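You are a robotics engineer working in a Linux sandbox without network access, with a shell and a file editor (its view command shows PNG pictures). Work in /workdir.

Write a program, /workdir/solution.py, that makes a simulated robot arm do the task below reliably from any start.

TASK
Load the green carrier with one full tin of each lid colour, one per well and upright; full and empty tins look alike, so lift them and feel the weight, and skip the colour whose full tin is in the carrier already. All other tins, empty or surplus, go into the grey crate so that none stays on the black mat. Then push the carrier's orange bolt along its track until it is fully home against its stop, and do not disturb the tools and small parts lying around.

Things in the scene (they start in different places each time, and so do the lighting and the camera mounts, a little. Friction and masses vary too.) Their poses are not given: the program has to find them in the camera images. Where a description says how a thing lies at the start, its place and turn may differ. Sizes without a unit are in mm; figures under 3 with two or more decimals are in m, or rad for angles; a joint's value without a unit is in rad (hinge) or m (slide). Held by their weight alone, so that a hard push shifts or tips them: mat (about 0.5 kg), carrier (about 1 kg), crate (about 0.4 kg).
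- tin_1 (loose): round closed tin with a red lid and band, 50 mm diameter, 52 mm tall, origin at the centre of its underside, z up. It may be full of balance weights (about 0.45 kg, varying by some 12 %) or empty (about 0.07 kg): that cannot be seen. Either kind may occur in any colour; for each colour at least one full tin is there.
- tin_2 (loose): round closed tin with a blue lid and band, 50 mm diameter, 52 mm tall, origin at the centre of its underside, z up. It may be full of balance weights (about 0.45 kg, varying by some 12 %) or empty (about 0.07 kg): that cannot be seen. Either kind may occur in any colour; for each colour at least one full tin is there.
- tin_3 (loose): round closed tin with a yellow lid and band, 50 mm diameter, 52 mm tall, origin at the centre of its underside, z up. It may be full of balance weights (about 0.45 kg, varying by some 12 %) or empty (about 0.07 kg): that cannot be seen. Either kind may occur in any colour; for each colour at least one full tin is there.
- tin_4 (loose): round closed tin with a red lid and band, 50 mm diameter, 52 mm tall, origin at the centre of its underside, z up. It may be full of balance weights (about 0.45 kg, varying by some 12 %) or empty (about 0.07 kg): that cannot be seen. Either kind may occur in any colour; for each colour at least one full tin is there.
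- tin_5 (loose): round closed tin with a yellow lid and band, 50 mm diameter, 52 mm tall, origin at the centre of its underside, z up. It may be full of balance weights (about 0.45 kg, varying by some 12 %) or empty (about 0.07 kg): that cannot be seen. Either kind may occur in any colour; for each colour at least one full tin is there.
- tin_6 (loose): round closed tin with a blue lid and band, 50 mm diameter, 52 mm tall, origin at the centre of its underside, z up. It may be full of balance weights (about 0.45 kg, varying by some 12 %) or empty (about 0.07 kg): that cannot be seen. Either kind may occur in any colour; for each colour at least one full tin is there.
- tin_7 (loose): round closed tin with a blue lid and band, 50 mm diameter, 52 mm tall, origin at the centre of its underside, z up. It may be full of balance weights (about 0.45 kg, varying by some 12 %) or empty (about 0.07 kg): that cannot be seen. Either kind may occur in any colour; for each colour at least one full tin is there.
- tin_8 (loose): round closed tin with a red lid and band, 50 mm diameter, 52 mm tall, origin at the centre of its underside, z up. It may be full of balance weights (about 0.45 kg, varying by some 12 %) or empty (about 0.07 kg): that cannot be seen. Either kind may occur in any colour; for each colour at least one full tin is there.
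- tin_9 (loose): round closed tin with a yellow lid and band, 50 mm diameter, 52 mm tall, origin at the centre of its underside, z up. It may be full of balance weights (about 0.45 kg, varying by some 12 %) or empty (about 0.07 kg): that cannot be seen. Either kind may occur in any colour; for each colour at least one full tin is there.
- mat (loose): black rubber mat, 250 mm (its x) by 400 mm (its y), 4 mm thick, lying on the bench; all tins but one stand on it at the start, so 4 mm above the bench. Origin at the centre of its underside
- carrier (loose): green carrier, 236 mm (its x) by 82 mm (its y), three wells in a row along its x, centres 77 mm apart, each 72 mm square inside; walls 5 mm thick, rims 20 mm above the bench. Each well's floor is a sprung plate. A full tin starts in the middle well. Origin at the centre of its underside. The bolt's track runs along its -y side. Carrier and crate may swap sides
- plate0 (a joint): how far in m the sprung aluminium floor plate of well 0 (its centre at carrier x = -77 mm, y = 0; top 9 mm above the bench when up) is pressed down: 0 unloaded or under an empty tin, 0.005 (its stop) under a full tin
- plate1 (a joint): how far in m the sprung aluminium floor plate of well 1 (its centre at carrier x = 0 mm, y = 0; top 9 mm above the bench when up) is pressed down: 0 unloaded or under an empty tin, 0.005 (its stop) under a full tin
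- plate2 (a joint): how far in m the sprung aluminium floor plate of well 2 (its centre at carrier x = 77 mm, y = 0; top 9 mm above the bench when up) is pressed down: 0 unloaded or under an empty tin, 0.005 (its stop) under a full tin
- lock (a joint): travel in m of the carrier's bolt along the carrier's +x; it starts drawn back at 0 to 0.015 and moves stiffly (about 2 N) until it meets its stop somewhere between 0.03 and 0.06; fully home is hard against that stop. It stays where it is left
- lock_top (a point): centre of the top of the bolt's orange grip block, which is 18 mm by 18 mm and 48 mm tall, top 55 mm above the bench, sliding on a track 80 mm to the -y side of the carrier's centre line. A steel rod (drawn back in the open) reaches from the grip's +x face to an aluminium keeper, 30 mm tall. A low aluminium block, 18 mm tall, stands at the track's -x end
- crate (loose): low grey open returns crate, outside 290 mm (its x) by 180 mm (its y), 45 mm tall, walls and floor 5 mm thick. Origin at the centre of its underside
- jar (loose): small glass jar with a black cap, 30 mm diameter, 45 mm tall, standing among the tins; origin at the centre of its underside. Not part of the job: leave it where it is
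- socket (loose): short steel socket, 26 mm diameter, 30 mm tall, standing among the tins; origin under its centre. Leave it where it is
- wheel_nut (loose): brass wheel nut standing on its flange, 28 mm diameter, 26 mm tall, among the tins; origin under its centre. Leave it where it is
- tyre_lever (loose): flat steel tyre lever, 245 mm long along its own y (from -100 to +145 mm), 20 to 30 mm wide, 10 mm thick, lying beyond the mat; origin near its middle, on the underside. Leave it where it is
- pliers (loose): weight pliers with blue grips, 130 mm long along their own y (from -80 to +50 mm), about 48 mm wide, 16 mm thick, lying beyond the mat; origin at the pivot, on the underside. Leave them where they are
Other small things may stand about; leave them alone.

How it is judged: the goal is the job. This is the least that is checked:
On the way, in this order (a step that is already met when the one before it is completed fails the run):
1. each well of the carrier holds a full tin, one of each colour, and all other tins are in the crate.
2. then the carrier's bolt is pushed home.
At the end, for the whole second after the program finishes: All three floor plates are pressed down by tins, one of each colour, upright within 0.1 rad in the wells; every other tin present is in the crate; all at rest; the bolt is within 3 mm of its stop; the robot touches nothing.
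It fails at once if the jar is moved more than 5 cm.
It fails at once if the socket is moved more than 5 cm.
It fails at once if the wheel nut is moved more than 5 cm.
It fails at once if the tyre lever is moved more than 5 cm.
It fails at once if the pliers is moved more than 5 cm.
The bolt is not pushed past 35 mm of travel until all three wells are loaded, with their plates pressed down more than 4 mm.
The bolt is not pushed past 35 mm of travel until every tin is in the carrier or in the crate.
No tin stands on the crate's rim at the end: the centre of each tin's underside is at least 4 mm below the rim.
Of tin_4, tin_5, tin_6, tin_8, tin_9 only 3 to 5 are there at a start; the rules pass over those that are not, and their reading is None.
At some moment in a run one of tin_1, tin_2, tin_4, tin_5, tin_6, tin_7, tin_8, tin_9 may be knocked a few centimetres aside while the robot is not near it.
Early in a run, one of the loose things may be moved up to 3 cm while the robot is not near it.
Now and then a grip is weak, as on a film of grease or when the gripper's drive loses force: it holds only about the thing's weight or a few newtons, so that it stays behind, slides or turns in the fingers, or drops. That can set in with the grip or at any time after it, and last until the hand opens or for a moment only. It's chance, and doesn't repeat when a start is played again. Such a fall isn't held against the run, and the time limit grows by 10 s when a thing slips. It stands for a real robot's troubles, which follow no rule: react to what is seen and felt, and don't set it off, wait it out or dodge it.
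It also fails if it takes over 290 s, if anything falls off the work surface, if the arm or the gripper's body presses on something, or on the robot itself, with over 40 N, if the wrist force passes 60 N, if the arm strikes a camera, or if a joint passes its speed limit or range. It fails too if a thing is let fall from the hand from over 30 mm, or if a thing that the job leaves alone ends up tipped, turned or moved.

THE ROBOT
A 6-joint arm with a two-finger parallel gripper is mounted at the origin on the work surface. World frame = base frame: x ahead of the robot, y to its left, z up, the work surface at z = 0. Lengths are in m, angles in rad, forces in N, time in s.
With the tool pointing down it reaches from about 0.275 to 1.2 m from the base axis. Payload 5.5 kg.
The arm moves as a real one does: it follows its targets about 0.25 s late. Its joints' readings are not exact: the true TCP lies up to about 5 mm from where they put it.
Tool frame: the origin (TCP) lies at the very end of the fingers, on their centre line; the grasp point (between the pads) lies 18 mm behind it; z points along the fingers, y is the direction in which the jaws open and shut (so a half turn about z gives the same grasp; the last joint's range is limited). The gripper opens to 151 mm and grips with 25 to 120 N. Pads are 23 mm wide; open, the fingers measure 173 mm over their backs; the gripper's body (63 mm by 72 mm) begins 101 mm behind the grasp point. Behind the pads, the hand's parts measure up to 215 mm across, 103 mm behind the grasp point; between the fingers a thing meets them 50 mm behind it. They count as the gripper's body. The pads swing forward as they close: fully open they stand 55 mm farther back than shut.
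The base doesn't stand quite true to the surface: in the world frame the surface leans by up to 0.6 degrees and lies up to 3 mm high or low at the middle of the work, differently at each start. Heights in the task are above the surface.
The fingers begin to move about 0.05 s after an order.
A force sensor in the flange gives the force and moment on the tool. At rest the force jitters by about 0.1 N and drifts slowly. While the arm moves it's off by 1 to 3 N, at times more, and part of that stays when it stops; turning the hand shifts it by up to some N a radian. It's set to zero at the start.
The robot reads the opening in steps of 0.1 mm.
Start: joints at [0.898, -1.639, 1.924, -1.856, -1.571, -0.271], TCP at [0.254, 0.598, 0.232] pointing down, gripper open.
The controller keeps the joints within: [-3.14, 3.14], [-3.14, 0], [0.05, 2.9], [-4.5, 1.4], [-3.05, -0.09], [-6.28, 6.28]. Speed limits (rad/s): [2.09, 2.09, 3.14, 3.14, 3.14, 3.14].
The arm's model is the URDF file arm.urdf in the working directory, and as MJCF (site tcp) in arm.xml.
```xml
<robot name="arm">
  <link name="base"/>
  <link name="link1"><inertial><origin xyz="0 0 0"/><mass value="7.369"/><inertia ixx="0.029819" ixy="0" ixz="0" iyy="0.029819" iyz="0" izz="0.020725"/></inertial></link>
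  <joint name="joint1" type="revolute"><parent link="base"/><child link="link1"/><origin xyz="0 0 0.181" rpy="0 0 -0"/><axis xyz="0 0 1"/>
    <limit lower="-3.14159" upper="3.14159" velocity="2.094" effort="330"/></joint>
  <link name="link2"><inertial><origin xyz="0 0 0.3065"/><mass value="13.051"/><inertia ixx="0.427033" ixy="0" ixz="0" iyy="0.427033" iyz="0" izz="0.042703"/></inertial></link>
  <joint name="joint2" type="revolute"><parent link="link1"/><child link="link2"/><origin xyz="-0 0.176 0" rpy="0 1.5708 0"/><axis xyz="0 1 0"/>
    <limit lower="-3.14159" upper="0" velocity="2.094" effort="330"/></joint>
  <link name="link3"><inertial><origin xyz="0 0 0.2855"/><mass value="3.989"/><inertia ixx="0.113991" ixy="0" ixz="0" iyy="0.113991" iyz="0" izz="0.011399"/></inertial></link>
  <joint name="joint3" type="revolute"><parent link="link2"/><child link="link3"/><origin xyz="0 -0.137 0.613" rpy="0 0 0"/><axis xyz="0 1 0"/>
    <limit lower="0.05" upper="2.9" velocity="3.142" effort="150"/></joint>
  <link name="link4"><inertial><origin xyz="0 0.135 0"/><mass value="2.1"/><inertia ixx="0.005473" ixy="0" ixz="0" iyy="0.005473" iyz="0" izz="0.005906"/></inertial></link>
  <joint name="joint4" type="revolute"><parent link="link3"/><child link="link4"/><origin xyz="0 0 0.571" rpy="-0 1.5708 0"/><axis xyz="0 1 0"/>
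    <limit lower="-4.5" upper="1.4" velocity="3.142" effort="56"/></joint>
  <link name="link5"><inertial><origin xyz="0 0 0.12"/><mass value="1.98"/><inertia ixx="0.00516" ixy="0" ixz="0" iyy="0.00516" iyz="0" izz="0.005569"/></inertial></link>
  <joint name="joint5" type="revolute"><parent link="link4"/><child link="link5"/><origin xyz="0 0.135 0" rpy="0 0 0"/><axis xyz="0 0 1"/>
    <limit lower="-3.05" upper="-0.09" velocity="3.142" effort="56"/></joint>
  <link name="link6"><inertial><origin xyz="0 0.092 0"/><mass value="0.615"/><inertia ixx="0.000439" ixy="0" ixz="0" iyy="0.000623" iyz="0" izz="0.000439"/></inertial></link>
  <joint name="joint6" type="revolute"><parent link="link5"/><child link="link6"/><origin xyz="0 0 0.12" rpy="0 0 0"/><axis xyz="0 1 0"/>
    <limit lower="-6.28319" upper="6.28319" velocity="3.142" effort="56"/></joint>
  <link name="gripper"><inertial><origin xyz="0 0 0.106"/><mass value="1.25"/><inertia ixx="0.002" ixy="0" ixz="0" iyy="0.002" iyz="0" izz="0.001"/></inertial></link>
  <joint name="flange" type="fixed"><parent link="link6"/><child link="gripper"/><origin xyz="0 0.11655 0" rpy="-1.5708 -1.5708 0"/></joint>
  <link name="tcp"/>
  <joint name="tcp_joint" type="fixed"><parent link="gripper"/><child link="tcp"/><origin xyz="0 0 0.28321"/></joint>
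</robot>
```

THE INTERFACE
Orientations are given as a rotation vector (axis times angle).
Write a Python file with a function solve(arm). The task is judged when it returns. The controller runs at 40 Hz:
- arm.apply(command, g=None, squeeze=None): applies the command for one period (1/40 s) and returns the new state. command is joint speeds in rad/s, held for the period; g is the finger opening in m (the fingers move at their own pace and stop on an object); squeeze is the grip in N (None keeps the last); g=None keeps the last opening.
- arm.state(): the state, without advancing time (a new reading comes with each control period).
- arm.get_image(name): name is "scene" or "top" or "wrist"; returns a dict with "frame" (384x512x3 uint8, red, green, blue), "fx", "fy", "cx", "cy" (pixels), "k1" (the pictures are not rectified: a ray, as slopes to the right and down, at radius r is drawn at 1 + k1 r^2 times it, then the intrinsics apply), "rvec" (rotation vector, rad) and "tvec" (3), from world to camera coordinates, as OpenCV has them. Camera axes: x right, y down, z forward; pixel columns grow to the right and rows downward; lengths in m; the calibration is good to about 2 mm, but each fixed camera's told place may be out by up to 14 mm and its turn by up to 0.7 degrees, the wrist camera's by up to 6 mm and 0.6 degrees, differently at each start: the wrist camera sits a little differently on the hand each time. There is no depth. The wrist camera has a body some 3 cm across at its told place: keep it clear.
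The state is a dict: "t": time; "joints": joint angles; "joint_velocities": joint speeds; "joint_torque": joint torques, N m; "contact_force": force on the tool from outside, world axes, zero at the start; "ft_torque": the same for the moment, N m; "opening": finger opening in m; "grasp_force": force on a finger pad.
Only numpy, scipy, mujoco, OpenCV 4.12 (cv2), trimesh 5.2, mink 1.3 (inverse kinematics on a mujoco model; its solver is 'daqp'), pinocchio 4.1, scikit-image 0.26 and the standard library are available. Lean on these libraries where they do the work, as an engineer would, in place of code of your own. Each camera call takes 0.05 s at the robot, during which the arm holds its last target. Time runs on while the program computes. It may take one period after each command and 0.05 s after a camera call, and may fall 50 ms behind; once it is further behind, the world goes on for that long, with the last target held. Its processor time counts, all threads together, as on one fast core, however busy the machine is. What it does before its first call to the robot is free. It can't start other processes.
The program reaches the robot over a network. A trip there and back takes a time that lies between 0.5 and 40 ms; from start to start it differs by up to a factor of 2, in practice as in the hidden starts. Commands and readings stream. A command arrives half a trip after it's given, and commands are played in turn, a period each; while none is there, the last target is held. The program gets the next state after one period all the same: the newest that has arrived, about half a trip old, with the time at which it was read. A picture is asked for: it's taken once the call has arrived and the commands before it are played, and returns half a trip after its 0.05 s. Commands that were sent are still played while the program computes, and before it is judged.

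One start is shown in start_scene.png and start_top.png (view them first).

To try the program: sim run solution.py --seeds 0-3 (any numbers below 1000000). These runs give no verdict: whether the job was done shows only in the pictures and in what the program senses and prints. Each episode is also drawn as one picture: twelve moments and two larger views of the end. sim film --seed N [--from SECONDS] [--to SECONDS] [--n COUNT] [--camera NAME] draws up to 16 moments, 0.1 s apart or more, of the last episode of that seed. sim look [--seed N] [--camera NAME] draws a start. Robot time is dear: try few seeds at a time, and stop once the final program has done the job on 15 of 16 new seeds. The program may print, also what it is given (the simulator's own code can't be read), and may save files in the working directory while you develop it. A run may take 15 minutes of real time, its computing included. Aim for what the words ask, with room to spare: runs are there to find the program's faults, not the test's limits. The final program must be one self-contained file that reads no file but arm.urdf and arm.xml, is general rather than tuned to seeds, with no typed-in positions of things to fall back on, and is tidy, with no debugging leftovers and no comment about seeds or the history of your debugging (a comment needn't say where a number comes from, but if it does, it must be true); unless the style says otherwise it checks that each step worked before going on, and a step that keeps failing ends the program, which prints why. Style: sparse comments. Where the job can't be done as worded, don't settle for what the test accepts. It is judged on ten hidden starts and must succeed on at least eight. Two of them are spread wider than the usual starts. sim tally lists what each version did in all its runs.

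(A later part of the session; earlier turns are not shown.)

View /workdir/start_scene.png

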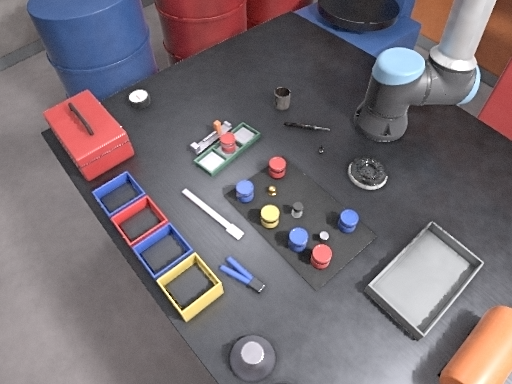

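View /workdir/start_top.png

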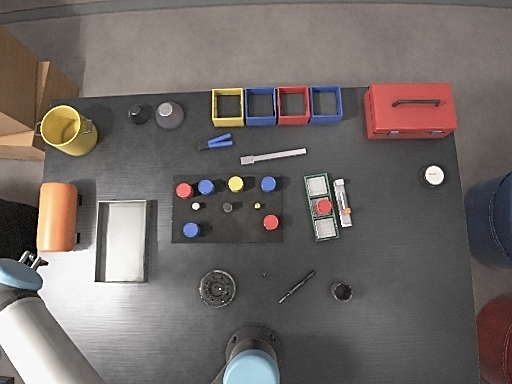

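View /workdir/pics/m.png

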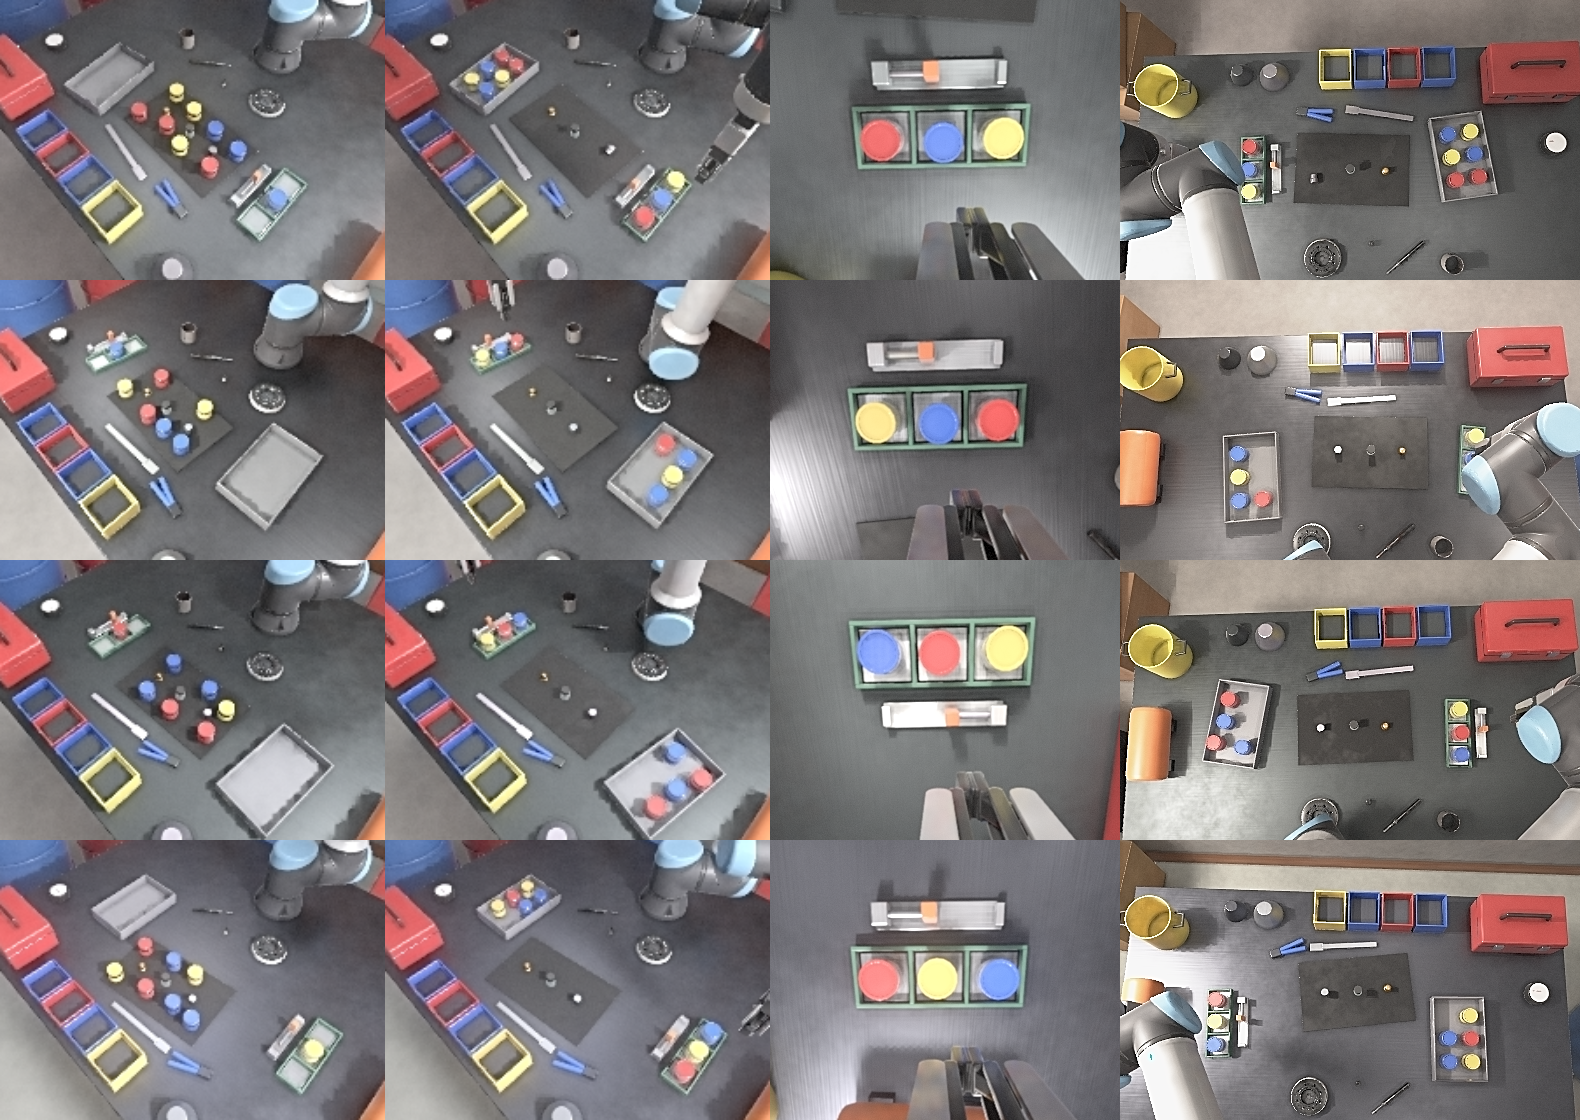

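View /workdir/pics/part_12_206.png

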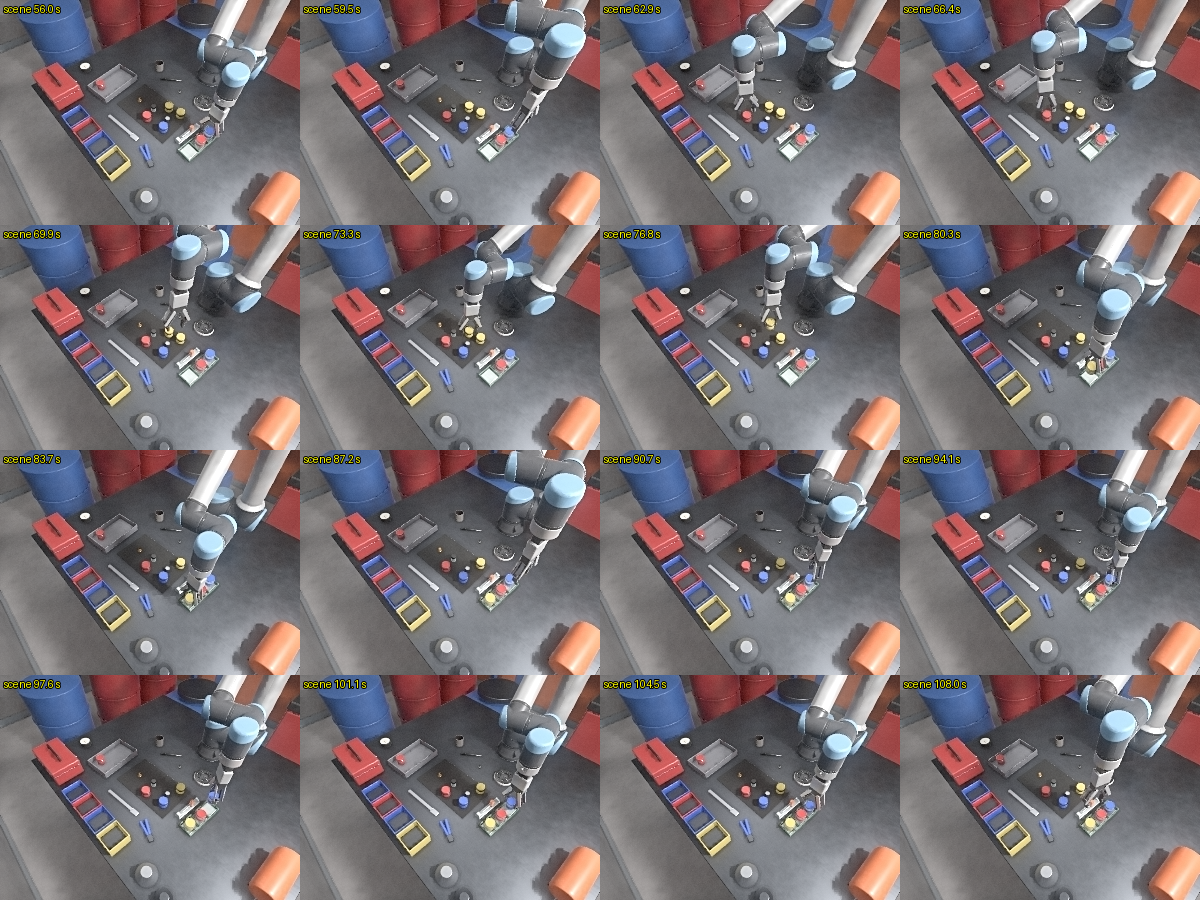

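```bash
cd /workdir && sim film --seed 208 --from 103 --to 112 --n 16 --camera scene; sim film --seed 208 --from 106.5 --to 110.5 --n 16 --camera wrist; sim film --seed 208 --from 0 --to 205 --n 16 --camera top
```

View /workdir/pics/film_31_208.png

```text
picture: /workdir/pics/part_13_208.png
picture: /workdir/pics/part_14_208.png
picture: /workdir/pics/part_15_208.png
```

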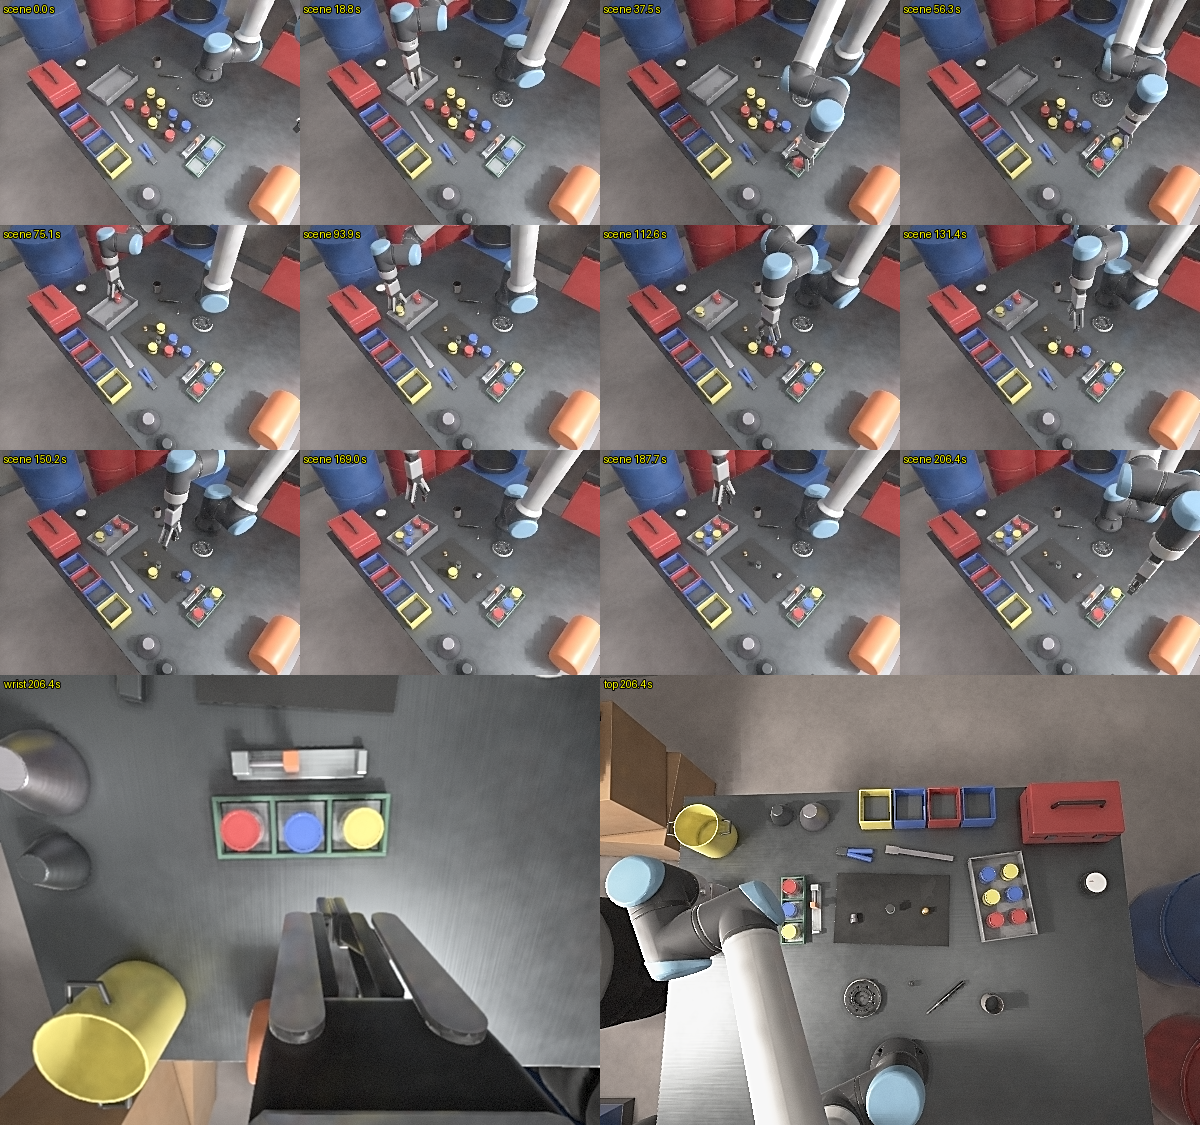

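View /workdir/pics/part_15_208.png

View /workdir/pics/part_14_208.png

```bash
cd /workdir && cat solution.py | sed -n 1,620p
```

```bash
cd /workdir && cat solution.py | sed -n 621,1230p
```

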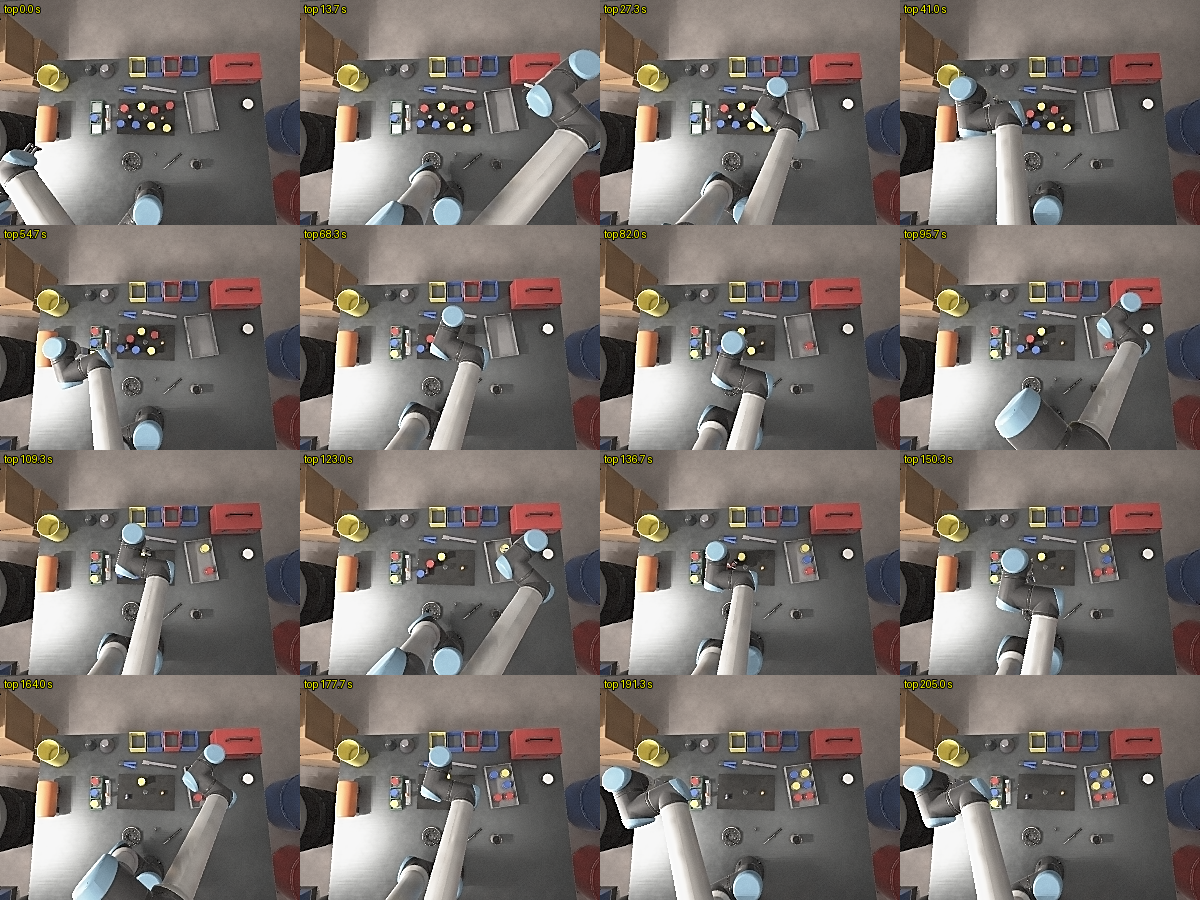

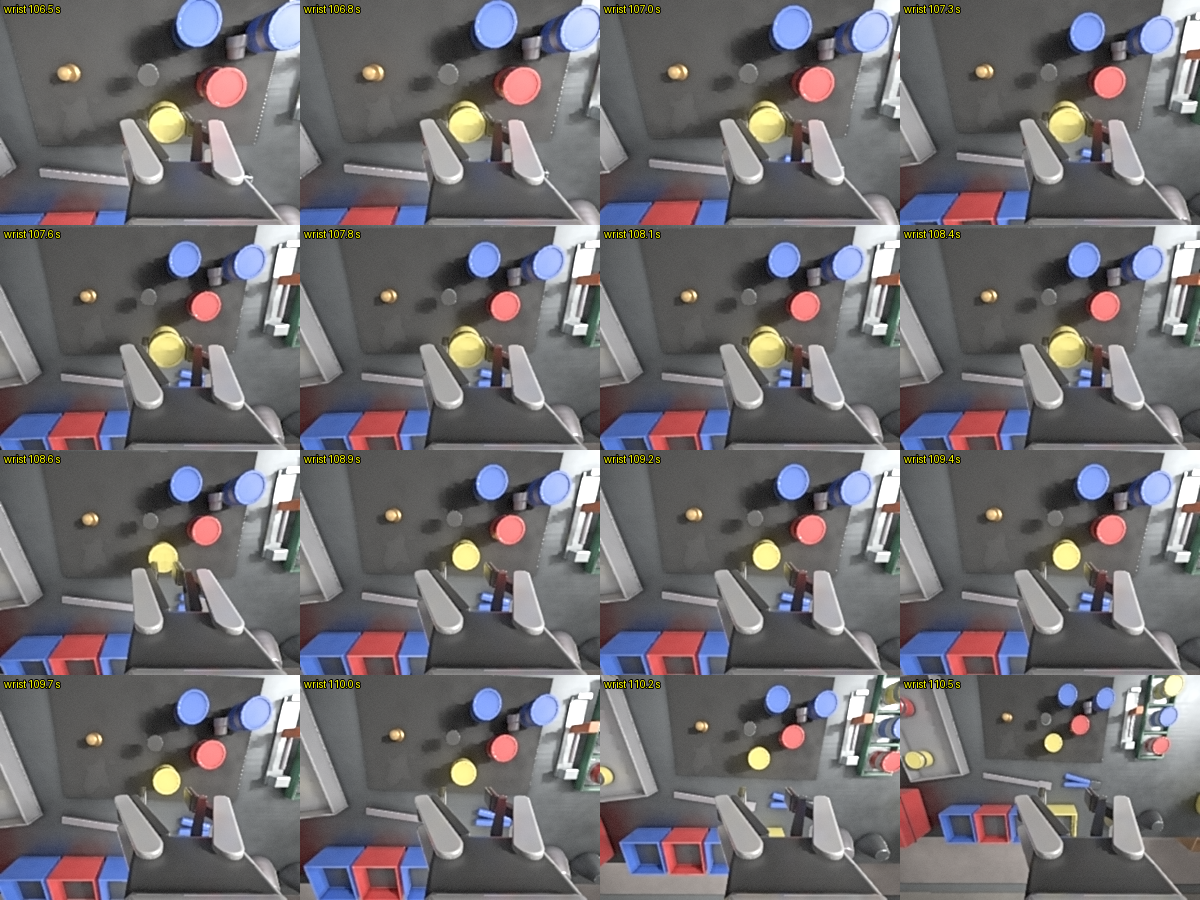

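```text
"""Sort tins by weight into a carrier and a crate, then push the carrier's bolt home."""
from collections import Counter
from dataclasses import dataclass
from functools import cache
from itertools import product

import cv2
import mujoco
import numpy as np
from scipy.ndimage import uniform_filter1d
from scipy.optimize import least_squares, linear_sum_assignment, minimize
from scipy.spatial.distance import cdist
from scipy.spatial.transform import Rotation

cv2.setNumThreads(1)

COLOURS = ("red", "yellow", "blue")
TIN_R, TIN_H = 0.025, 0.052
BAND, SKIRT = (0.0095, 0.031), 0.043  # where a tin's side is coloured, from its underside
FLOOR = 0.004  # mat, crate floor and pressed plate are all about this high
LID_H = FLOOR + TIN_H
WELLS = (-0.077, 0.0, 0.077)
BOLT_TOP, BOLT_HALF, TRACK_Y, BOLT_TRAVEL = 0.055, 0.009, -0.080, (0.015, 0.060)
PART_TOPS = ((0.013, 0.034), (0.0095, 0.022), (0.015, 0.049))  # socket, nut, jar: radius, height
SEARCH = (0.62, 0.0), (0.42, 0.78)  # centre and half sizes of the region in front of the arm

RATE = 40
JOINT_SPEED = 0.75 * np.array([2.09, 2.09, 3.14, 3.14, 3.14, 3.14])
MAX_YAW, MIN_REACH = 4.6, 0.32
OPEN, NARROW, SQUEEZE, PAD_HALF = 0.068, 0.060, 25, 0.0115
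SWING = 0.004  # about how far the pads advance while closing on a tin
GRIP_H = 0.018  # TCP above an upright tin's underside
TRAVEL_H, NEAR_EYE, FAR_EYE = 0.098, 0.35, 0.50
FULL_WEIGHT = 2.6  # N; an empty tin weighs 0.7, a full one 3.9 or more
MAX_SETBACKS = 8


class Failure(Exception):
    """The job cannot be finished."""


class Retry(Exception):
    """A step went wrong; look again and start it afresh."""


def unit(angle):
    return np.stack([np.cos(angle), np.sin(angle)], -1)


def norm(v):
    return np.linalg.norm(v, axis=-1)


def turned(points, angle):
    c, s = np.cos(angle), np.sin(angle)
    return np.asarray(points) @ np.array([[c, s], [-s, c]])


def grid(centre, half, step):
    axes = [np.arange(-round(h / step), round(h / step) + 1) * step
            for h in np.broadcast_to(half, 2)]
    return np.stack(np.meshgrid(*axes), -1) + centre


def rectangle(x, half_x, half_y, sign=1):
    """Points on a rectangle's sides, as rows of x, y and the outward (or inward) normal."""
    rows = []
    for side in (-1, 1):
        rows += [(x + u, side * half_y, 0, side * sign) for u in np.arange(-half_x, half_x, 0.002)]
        rows += [(x + side * half_x, v, side * sign, 0) for v in np.arange(-half_y, half_y, 0.002)]
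    return np.array(rows)


@dataclass(eq=False)
class Tin:
    colour: str
    xy: np.ndarray
    tip: float = 0.0  # angle from upright
    heading: float = 0.0  # the way the lid faces when tipped
    weight: float = None
    seat: np.ndarray = None  # where in the carrier it was known to stand, full and upright
    tries: int = 0

    @property
    def centre_height(self):
        return FLOOR + TIN_R * abs(np.sin(self.tip)) + TIN_H / 2 * abs(np.cos(self.tip))

    @property
    def inverted(self):
        return self.tip > 1.8


@dataclass(eq=False)
class Box:
    """A rectangular thing on the bench; edges are those of its rim."""
    name: str
    half: tuple
    rim: float
    edges: np.ndarray = None
    colour: str = None
    pose: np.ndarray = None

    def world(self, points):
        return turned(points, self.pose[2]) + self.pose[:2]

    def local(self, points):
        return turned(np.asarray(points) - self.pose[:2], -self.pose[2])

    def contains(self, xy, margin=0.0):
        return (abs(self.local(xy)) < np.add(self.half, margin)).all(-1)


# ---------------------------------------------------------------- vision

class Calibration:
    """Corrections to a camera's told pose and to the joint readings, and the bench plane."""

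    def __init__(self):
        self.mount, self.joints, self.plane = np.zeros(6), np.zeros(6), np.zeros(3)

    def point(self, xy, height):
        xy = np.asarray(xy, float)
        z = height + self.plane[0] + (xy - SEARCH[0]) @ self.plane[1:]
        return np.concatenate([xy, z[..., None]], -1)


class View:
    """One picture. Rows from clear_rows down may show the hand and are ignored."""

    def __init__(self, shot, calib, clear_rows=382, carried_by=None):
        self.shot, self.calib, self.clear_rows = shot, calib, clear_rows
        self.carried_by = carried_by  # the hand's pose as a function of the joint corrections
        self.place()
        self.focal = np.array([shot["fx"], shot["fy"]])
        self.centre = np.array([shot["cx"], shot["cy"]])
        r, g, b = cv2.split(shot["frame"].astype(np.float32))
        self.channel = {
            "red": r - np.maximum(g, b) - 2 * np.maximum(g - b - 10, 0),
            "yellow": np.minimum(r, g) - b - np.maximum(r - g - 25, 0),
            "blue": b - np.maximum(r, g),
            "orange": np.minimum(r - g, 2 * (g - b)),
            "green": 300 * np.maximum(g - np.maximum(r, b), 0) / (g + 40),
            "grey": (r + g + b) / 3,
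        }

    def place(self):
        rot = cv2.Rodrigues(np.asarray(self.shot["rvec"], float))[0]
        eye = -rot.T @ self.shot["tvec"]
        if self.carried_by:
            (told, told_rot), (true, true_rot) = map(self.carried_by, (0, self.calib.joints))
            bend = true_rot @ told_rot.T
            eye, rot = true + bend @ (eye - told), rot @ bend.T
        self.eye = eye + self.calib.mount[:3] @ rot
        self.rot = cv2.Rodrigues(self.calib.mount[3:])[0] @ rot

    def pixel(self, xy, height):
        cam = (self.calib.point(xy, height) - self.eye) @ self.rot.T
        slope = cam[..., :2] / np.maximum(cam[..., 2:], 1e-3)
        r2 = np.minimum((slope ** 2).sum(-1, keepdims=True), 2.0)
        return slope * (1 + self.shot["k1"] * r2) * self.focal + self.centre

    def pixel_size(self, xy, height):
        return (self.calib.point(xy, height) - self.eye) @ self.rot[2] / self.focal[0]

    def lean(self, xy, height):
        """How far, seen from above, a point seems to shift per unit of depth below this height."""
        sight = self.eye - self.calib.point(xy, height)
        return sight[..., :2] / sight[..., 2:]

    def clear(self, px):
        return ((px > 1) & (px < (self.shot["frame"].shape[1] - 2, self.clear_rows))).all(-1)

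    def shows_well(self, xy):
        around = xy + (TIN_R + 0.010) * unit(np.arange(8) * np.pi / 4)
        return self.clear(self.pixel(around, LID_H)).all() and norm(self.lean(xy, LID_H)) < 0.6

    def sample(self, channel, px):
        return cv2.remap(self.channel[channel], px.astype(np.float32), None, cv2.INTER_LINEAR,
                         borderMode=cv2.BORDER_REPLICATE)

    def mask(self, colour, px):
        value = self.sample(colour, px)
        peak = cv2.dilate(value, np.ones((13, 13), np.uint8))
        return ((value > np.maximum(25, 0.5 * peak)) & self.clear(px)).astype(np.uint8)

    def hidden_by(self, tins, cells, height, margin):
        hidden = np.zeros(cells.shape[:-1], bool)
        for tin in tins:
            for level in np.linspace(FLOOR, LID_H, 4):
                centre = tin.xy + self.lean(tin.xy, level) * (height - level)
                hidden |= ((cells - centre) ** 2).sum(-1) < (TIN_R + margin) ** 2
        return hidden


def fit_lid(view, colour, xy):
    """Circle through the lid's far edge, where the tin's side is hidden; None if not a lid."""
    rays = unit(np.arange(48) * np.pi / 24)
    pixel_size = view.pixel_size(xy, LID_H)
    radius = TIN_R + 0.45 * pixel_size  # colour bleeds outwards
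    offsets = np.linspace(-1, 1, 33) * max(0.008, 4.5 * pixel_size)
    for _ in range(3):
        use = rays[rays @ view.lean(xy, LID_H) < 0.04]
        px = view.pixel(xy + use[:, None] * (radius + offsets[:, None]), LID_H)
        profile = np.maximum(view.sample(colour, px), 0)
        drop = np.maximum(profile[:, :-2] - profile[:, 2:], 0) ** 2 + 1e-9
        edge = drop @ offsets[1:-1] / drop.sum(1)
        good = view.clear(px).all(1) & (profile.min(1) < 0.5 * profile[:, 0])
        if good.sum() < 0.6 * len(use):
            return None
        fit = least_squares(lambda d: use[good] @ d - edge[good], np.zeros(2),
                            jac=lambda d: use[good], loss="cauchy", f_scale=0.001)
        xy = xy + fit.x
    face = view.sample(colour, view.pixel(xy + rays[:, None] * [[0.005], [0.011], [0.017]], LID_H))
    round_enough = (abs(fit.fun) < max(0.0017, 0.8 * pixel_size)).sum() > 0.7 * len(use)
    return xy if round_enough and face.min() > 0.55 * np.median(face) else None


def find_upright(view, centre, half):
    step = 0.002
    cells = grid(centre, half, step)
    px = view.pixel(cells, LID_H)
    tins = []
    for colour in COLOURS:
        depth = cv2.distanceTransform(view.mask(colour, px), cv2.DIST_L2, 5) * step
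        count, labels = cv2.connectedComponents((depth > 0.8 * TIN_R).astype(np.uint8))
        for label in range(1, count):
            core, fill = cells[labels == label], depth[labels == label]
            if fill.max() > 1.4 * TIN_R or len(core) > 300:
                continue
            away = -view.lean(core[0], LID_H)
            xy = fit_lid(view, colour, core[np.argmax(fill + 0.8 * core @ away)])
            if xy is not None and all(norm(xy - t.xy) > 1.6 * TIN_R for t in tins):
                tins.append(Tin(colour, xy))
    return tins


def find_blobs(view, centre, half, min_area, known=(), max_aspect=np.inf):
    """Patches of lid colour, no larger than a tin, that the known tins do not explain."""
    step, height = 0.003, 0.04
    cells = grid(centre, half, step)
    px = view.pixel(cells, height)
    free = ~view.hidden_by(known, cells, height, 0.007)
    blobs = []
    for colour in COLOURS:
        mask = cv2.morphologyEx(view.mask(colour, px) * free, cv2.MORPH_CLOSE, np.ones((5, 5)))
        count, labels, stats, _ = cv2.connectedComponentsWithStats(mask)
        for label in range(1, count):
            width, length, area = stats[label, 2:] * (step, step, step ** 2)
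            if area > min_area and max(width, length) < 0.1:
                points = cells[labels == label]
                narrow, wide = np.linalg.eigvalsh(np.cov(points.T))
                if wide / (narrow + 1e-9) < max_aspect ** 2:
                    blobs.append(Tin(colour, points.mean(0)))
    return blobs


def draw_tin(view, rays, tin):
    """How strongly coloured the tin is where each ray meets it."""
    axis = np.append(np.sin(tin.tip) * unit(tin.heading), np.cos(tin.tip))
    origin = view.eye - view.calib.point(tin.xy, tin.centre_height)
    start, rate = origin @ axis, rays @ axis + 1e-9
    a = (rays ** 2).sum(-1) - rate ** 2 + 1e-12
    b = rays @ origin - start * rate
    root = np.sqrt(np.maximum(b ** 2 - a * (origin @ origin - start ** 2 - TIN_R ** 2), 0))
    ends = (-TIN_H / 2 - start) / rate, (TIN_H / 2 - start) / rate
    enter = np.maximum((-b - root) / a, np.minimum(*ends))
    leave = np.minimum((-b + root) / a, np.maximum(*ends))
    level = start + enter * rate + TIN_H / 2
    painted = (level > SKIRT) | ((level > BAND[0]) & (level < BAND[1]))
    return ((enter < leave) * np.where(painted, 1, 0.1)).astype(np.float32)


def fit_tipped(view, blob, known):
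    """A tin in any attitude that explains the blob, and the share of the colour it explains."""
    step, height, margin = 0.002, 0.03, 16
    cells = grid(blob.xy, 0.072, step)
    px = view.pixel(cells, height)
    free = view.clear(px) & ~view.hidden_by(known, cells, height, 0.005)
    value = view.sample(blob.colour, px) * free * (norm(cells - blob.xy) < 0.06)
    seen = np.clip(value / (0.7 * value.max() + 1e-6), 0, 1).astype(np.float32)
    trust = np.clip((215 - view.sample("grey", px)) / 50, 0.2, 1)  # highlights wash colour out
    rays = view.calib.point(cells, height) - view.eye
    blur = 1.8 * view.pixel_size(blob.xy, height) / step

    def drawn(p):
        return cv2.GaussianBlur(draw_tin(view, rays, Tin(blob.colour, p[:2], *p[2:])), (0, 0), blur)

    def misfit(p):
        excess = drawn(p) * free - seen
        return (np.where(excess > 0, trust, 1) * excess ** 2).sum() / ((seen ** 2).sum() + 1e-6)

    starts = []
    for attitude in [(0, 0), (np.pi, 0)] + [(tip, heading) for tip in (0.8, np.pi / 2, 2.4)
                                            for heading in np.arange(12) * np.pi / 6]:
        template = drawn(np.append(blob.xy, attitude))[margin:-margin, margin:-margin]
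        shift = cv2.minMaxLoc(cv2.matchTemplate(seen, template, cv2.TM_CCORR_NORMED))[3]
        starts.append(np.append(blob.xy + (np.array(shift) - margin) * step, attitude))
    simplex = np.vstack([np.zeros(4), np.diag([0.003, 0.003, 0.2, 0.25])])
    fits = [minimize(misfit, p, method="Nelder-Mead",
                     options={"initial_simplex": p + simplex, "maxfev": 110})
            for p in sorted(starts, key=misfit)[:6]]
    best = min(fits, key=lambda fit: fit.fun)
    tip, heading = np.arccos(np.cos(best.x[2])), best.x[3] + np.pi * (np.sin(best.x[2]) < 0)
    return Tin(blob.colour, best.x[:2], tip * (tip > 0.3), heading), 1 - best.fun


def find_inverted(view, colours, places, known):
    """A tin showing its bare underside near one of these places, or None."""
    def allowed(xy):
        return (cdist(xy, places).min(1) < 0.15) & ~view.hidden_by(known, xy, LID_H, 0.015)

    xy, score = find_circle([view], TIN_R, LID_H, view.eye[:2], 0.22, allowed)
    face, around = (view.pixel(xy + radius * unit(np.arange(24) * np.pi / 12)[None], LID_H)
                    for radius in (0.012, TIN_R + 0.003))
    bare = max(view.sample(colour, face).mean() for colour in COLOURS) < 25
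    if score > 0.65 and bare and view.shows_well(xy):
        return Tin(max(colours, key=lambda colour: view.sample(colour, around).max()), xy, np.pi)
    return None


def edge_field(view, channel, px, order):
    """Edge directions as vectors; with order 2 it does not matter which side is the higher."""
    image = view.sample(channel, px)
    fall = -(cv2.Sobel(image, cv2.CV_32F, 1, 0) + 1j * cv2.Sobel(image, cv2.CV_32F, 0, 1)) / 8
    edges = abs(fall) / (abs(fall) + 4) * np.exp(1j * order * np.angle(fall)) * view.clear(px)
    return np.dstack([edges.real, edges.imag]).astype(np.float32)


def find_circle(views, radius, height, centre, half, allowed):
    """Best allowed place for a level circle of this size, and its score."""
    step = 0.0015
    ring = grid(0, radius + step, step)
    template = (np.maximum(1 - abs(norm(ring) - radius) / step, 0)[..., None]
                * unit(2 * np.arctan2(ring[..., 1], ring[..., 0]))).astype(np.float32)
    n = len(ring) // 2
    cells = grid(centre, np.add(half, n * step), step)
    total, count = 0, 0
    for view in views:
        px = view.pixel(cells, height)
        total += cv2.matchTemplate(edge_field(view, "grey", px, 2), template, cv2.TM_CCORR)
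        count += view.clear(px[n:-n, n:-n])
    cells = cells[n:-n, n:-n].reshape(-1, 2)
    score = (total / np.maximum(count, len(views) / 2)).ravel() / norm(template).sum()
    score *= allowed(cells)
    return cells[score.argmax()], score.max()


def find_bolt(view, carrier):
    """Centre of the bolt's top in the carrier's frame, or None."""
    cells = grid((0, TRACK_Y), (0.07, 0.025), 0.001)
    px = view.pixel(carrier.world(cells), BOLT_TOP)
    value = view.sample("orange", px) * view.clear(px)
    inside = cv2.blur((value > max(0.5 * value.max(), 12)).astype(np.float32), (17, 17))
    if inside.max() < 0.5:
        return None
    spots = cells[inside > 0.95 * inside.max()]
    away = turned(-view.lean(carrier.world(spots[0]), BOLT_TOP), -carrier.pose[2])
    return spots[np.argmax(spots @ away)]


def match_edges(view, box, layers, centre, reach, angles, step):
    """Pose (x, y, angle) at which the rim's edges agree best with the picture, and a score."""
    n = round(norm(box.half) / step) + 1
    cells = grid(centre, np.add(reach, n * step), step)
    px = view.pixel(cells, box.rim)
    found = np.dstack([edge_field(view, channel, px, order) for channel, _, order in layers])
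    found = cv2.GaussianBlur(found, (0, 0), 0.8)
    best = -np.inf, None
    for angle in angles:
        template = np.zeros((len(layers), 2 * n + 1, 2 * n + 1, 2), np.float32)
        for layer, (_, edges, order) in zip(template, layers):
            col, row = (np.round(turned(edges[:, :2], angle) / step).astype(int) + n).T
            normals = np.arctan2(edges[:, 3], edges[:, 2]) + angle
            np.add.at(layer, (row, col), unit(order * normals))
        scores = cv2.matchTemplate(found, np.dstack(template), cv2.TM_CCORR)
        _, score, _, (col, row) = cv2.minMaxLoc(scores)
        if score > best[0]:
            best = score, np.append(cells[row + n, col + n], angle)
    score, pose = best
    edges = np.vstack([edges for _, edges, _ in layers])
    seen = view.clear(view.pixel(turned(edges[:, :2], pose[2]) + pose[:2], box.rim)).sum()
    return pose, score / max(seen, len(edges) / 4)


def search_box(view, box):
    layer = (box.colour, box.edges, 1) if box.colour else ("grey", box.edges, 2)
    return match_edges(view, box, [layer], SEARCH[0], np.subtract(SEARCH[1], 0.1),
                       np.radians(np.arange(-90, 90, 4)), 0.004)


def refine_box(view, box):
    pose, layers = box.pose, [("grey", box.edges, 2)]
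    if box.colour:  # the rim borders another colour only where the wall's face is hidden
        facing = ((box.local(view.eye[:2]) - box.edges[:, :2]) * box.edges[:, 2:]).sum(1)
        layers += [(box.colour, box.edges[facing < 0.02], 1)]
    for reach, span, count, step in ((0.054, 15, 13, 0.003), (0.005, 2, 9, 0.001)):
        angles = pose[2] + np.radians(np.linspace(-span, span, count))
        pose, score = match_edges(view, box, layers, pose[:2], reach, angles, step)
    return pose, score


def calibrate(calib, views):
    """Bundle adjustment on the lids; returns the worst view's error in pixels."""
    tins, sightings = [], []
    for view in views:
        seen, index = find_upright(view, view.eye[:2], 0.3), []
        if not seen:
            continue
        for tin in seen:
            same = [t for t in tins if t.colour == tin.colour and norm(t.xy - tin.xy) < 0.03]
            tins += [] if same else [tin]
            index.append(tins.index(same[0] if same else tin))
        sightings.append((view, index, view.pixel([t.xy for t in seen], LID_H)))
    if sum(len(index) for _, index, _ in sightings) - len(tins) < 6:
        return np.inf
    prior = 0.001 * np.array([4, 4, 2, 7, 7, 7] + [0.1, 2, 2, 6, 2, 0.1] + [5, 6, 6])

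    def errors(p):
        calib.mount, calib.joints, calib.plane, xy = np.split(p, [6, 12, 15])
        for view in views:
            view.place()
        return [view.pixel(xy.reshape(-1, 2)[index], LID_H) - px for view, index, px in sightings]

    def residual(p):
        return np.append(np.concatenate(errors(p)), 0.2 * p[:15] / prior)

    p = np.concatenate([calib.mount, calib.joints, calib.plane] + [t.xy for t in tins])
    for loss in ("soft_l1", "cauchy"):
        p = least_squares(residual, p, loss=loss, f_scale=0.5, x_scale=0.005, ftol=1e-3,
                          max_nfev=20).x
    return max(np.median(norm(e)) for e in errors(p))


# ---------------------------------------------------------------- motion

def orientation(yaw, tilt):
    """Pointing down with the tool's x at this yaw, then tilted about the jaw axis."""
    return Rotation.from_euler("ZYX", [yaw, tilt, np.pi]).as_matrix()


class Robot:
    """Moves the TCP through poses (x, y, z, yaw, tilt)."""

    def __init__(self, arm):
        self.model = mujoco.MjModel.from_xml_path("arm.xml")
        self.data = mujoco.MjData(self.model)
        self.arm = arm
        self.state = arm.state()
        self.joints, self.correction = np.array(self.state["joints"]), np.zeros(6)
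        position, rot = self.forward(self.joints)
        self.pose = np.array([*position, np.arctan2(rot[1, 0], rot[0, 0]), 0.0])
        self.opening = OPEN
        self.holding = False

    def forward(self, joints):
        self.data.qpos[:] = joints
        mujoco.mj_kinematics(self.model, self.data)
        site = self.data.site("tcp")
        return site.xpos.copy(), site.xmat.reshape(3, 3).copy()

    def inverse(self, pose):
        joints, target, jacobian = self.joints.copy(), orientation(*pose[3:]), np.zeros((6, 6))
        low, high = self.model.jnt_range.T
        for _ in range(20):
            position, rot = self.forward(joints + self.correction)
            error = np.append(pose[:3] - position, cv2.Rodrigues(target @ rot.T)[0])
            if abs(error).max() < 2e-5 and ((joints > low + 0.02) & (joints < high - 0.02)).all():
                return joints
            mujoco.mj_comPos(self.model, self.data)
            mujoco.mj_jacSite(self.model, self.data, jacobian[:3], jacobian[3:], 0)
            joints += np.linalg.solve(jacobian, error)
        raise Retry(f"pose {pose.round(3)} is out of reach")

    @property
    def position(self):
        return self.forward(self.state["joints"] + self.correction)[0]

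    @property
    def force(self):
        return np.asarray(self.state["contact_force"])

    def step(self, pose=None):
        pose = self.pose if pose is None else pose
        speed = (self.inverse(pose) - self.joints) * RATE
        speed /= max(1, (abs(speed) / JOINT_SPEED).max())
        self.pose, self.joints = pose, self.joints + speed / RATE
        self.state = self.arm.apply(speed, self.opening, SQUEEZE)
        if self.holding and self.state["opening"] < 2 * TIN_R - 0.008:
            self.holding = False
            raise Retry("the tin slipped out of the fingers")

    def settle(self, tolerance=0.001, guard=lambda: None):
        for _ in range(3 * RATE):
            if abs(self.state["joints"] - self.joints).max() < tolerance:
                return
            self.step()
            guard()
        raise Retry("the arm does not reach its target")

    def halt(self, back_off):
        """Draws the target back behind the lagging arm."""
        self.step(np.append(self.position + back_off, self.pose[3:]))
        self.settle()

    def move(self, *poses, speed=0.45, limit=25, tolerance=0.001):
        path = np.array([self.pose, *poses], float)
        legs = np.diff(path, axis=0)
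        spans = np.max([norm(legs[:, :3]) / speed, abs(legs[:, 3]) / 1.9, abs(legs[:, 4]) / 0.7], 0)
        times = np.append(0, np.cumsum(spans + 1e-6))
        ticks = np.arange(-10, times[-1] * RATE + 11) / RATE
        samples = np.stack([np.interp(ticks, times, column) for column in path.T], 1)
        for width in (13, 7):
            samples = uniform_filter1d(samples, width, axis=0, mode="nearest")
        start = self.force

        def guard():
            if norm(self.force - start) > limit:
                lag = self.pose[:3] - self.position
                self.halt(-0.003 * lag / max(norm(lag), 0.001))
                raise Retry("the hand met something on its way")

        for pose in samples:
            self.step(pose)
            guard()
        self.settle(tolerance, guard)

    def mean_force(self, count=8):
        readings = []
        for _ in range(count):
            self.step()
            readings.append(self.force)
        return np.mean(readings, 0)

    def probe(self, direction, distance, threshold, arrived=lambda: False):
        """Creeps on until resisted; returns where that happened, or None if it did not."""
        direction, start, origin, speed = np.array(direction), self.mean_force(4), self.pose, 0.008
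        for tick in range(1, int((distance / speed + 0.5) * RATE)):
            self.step(origin + np.append(direction * min(tick * speed / RATE, distance), (0, 0)))
            if (start - self.force) @ direction > threshold or arrived():
                contact = self.position
                self.halt(-0.0012 * direction)
                return contact
        return None

    def fingers(self, opening):
        self.opening, self.holding = opening, False
        recent = []
        while len(recent) < 3 * RATE and (len(recent) < 7 or np.ptp(recent[-4:]) > 0.00025):
            self.step()
            recent.append(self.state["opening"])

    def grip(self):
        """Closes slowly while drawing back, since the pads swing forward as they close."""
        back = np.append(-orientation(*self.pose[3:])[:, 2], (0, 0))
        for opening in np.linspace(self.opening, 2 * TIN_R - 0.004, 20):
            self.opening = opening
            self.step(self.pose + back * SWING / 20)
        self.fingers(0.0)
        if not 2 * TIN_R - 0.004 < self.state["opening"] < TIN_H + 0.001:
            raise Retry("the fingers did not close on just a tin")
        self.holding = True


@cache
def hand_points(opening):
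    """Points in the tool frame on the fingers, on their way to the tin and on their linkage."""
    back = 0.08 - np.sqrt(0.08 ** 2 - (opening / 2) ** 2)
    pad = product(np.linspace(-PAD_HALF, PAD_HALF, 7), np.linspace(0.029, opening / 2 + 0.011, 5),
                  (0, 0.02))
    linkage = product((-0.02, 0, 0.02), opening / 2 + np.array([0, 0.016, 0.032]), (0.045, 0.075))
    return np.array([(x, side * y, -back - z) for x, y, z in (*pad, *linkage) for side in (-1, 1)])


def clearance(points, obstacles):
    """Least gap between points (x, y, height) and cylinders (x, y, radius, height).

    Heights are known better than places, so a gap overhead counts for more.
    """
    near = obstacles[norm(obstacles[:, :2] - points[:, :2].mean(0)) < 0.14]
    beside = cdist(points[:, :2], near[:, :2]) - near[:, 2]
    return np.maximum(beside, 4 * (points[:, 2:] - near[:, 3])).min(initial=0.05)


def hand_gap(obstacles, xy, height, yaw, opening, tilt=0.0):
    return clearance(hand_points(opening) @ orientation(yaw, tilt).T + (*xy, height), obstacles)


def tin_gap(obstacles, xy):
    return clearance(np.array([[*xy, FLOOR]]), obstacles) - TIN_R


# ---------------------------------------------------------------- the job

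class Job:
    def __init__(self, arm):
        self.robot = Robot(arm)
        self.wrist, self.top = Calibration(), Calibration()
        wells = [rectangle(x, 0.036, 0.036, -1) for x in WELLS]
        self.carrier = Box("carrier", (0.118, 0.041), 0.020,
                           np.vstack([rectangle(0, 0.118, 0.041), *wells]), "green")
        self.crate = Box("crate", (0.145, 0.090), 0.045, np.vstack(
            [rectangle(0, 0.145, 0.090), rectangle(0, 0.140, 0.085, -1)]))
        self.mat = None  # the patch on which the tins stood at the start
        self.tins, self.lost, self.census = [], [], Counter()
        self.parts, self.scenery = [], []
        self.bolt, self.bolt_start, self.bolt_drag = None, None, []
        self.held, self.grip_height, self.lid_mark = None, None, None
        self.home = self.robot.pose.copy()
        position, rot = self.robot.forward(self.robot.joints)
        self.eye_offset = (self.picture().eye - position) @ rot

    def log(self, text):
        print(f"{self.robot.state['t']:6.1f} s  {text}")

    def attempt(self, step, *args):
        for _ in range(3):
            try:
                return step(*args)
            except Retry as trouble:
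                self.log(trouble)
```

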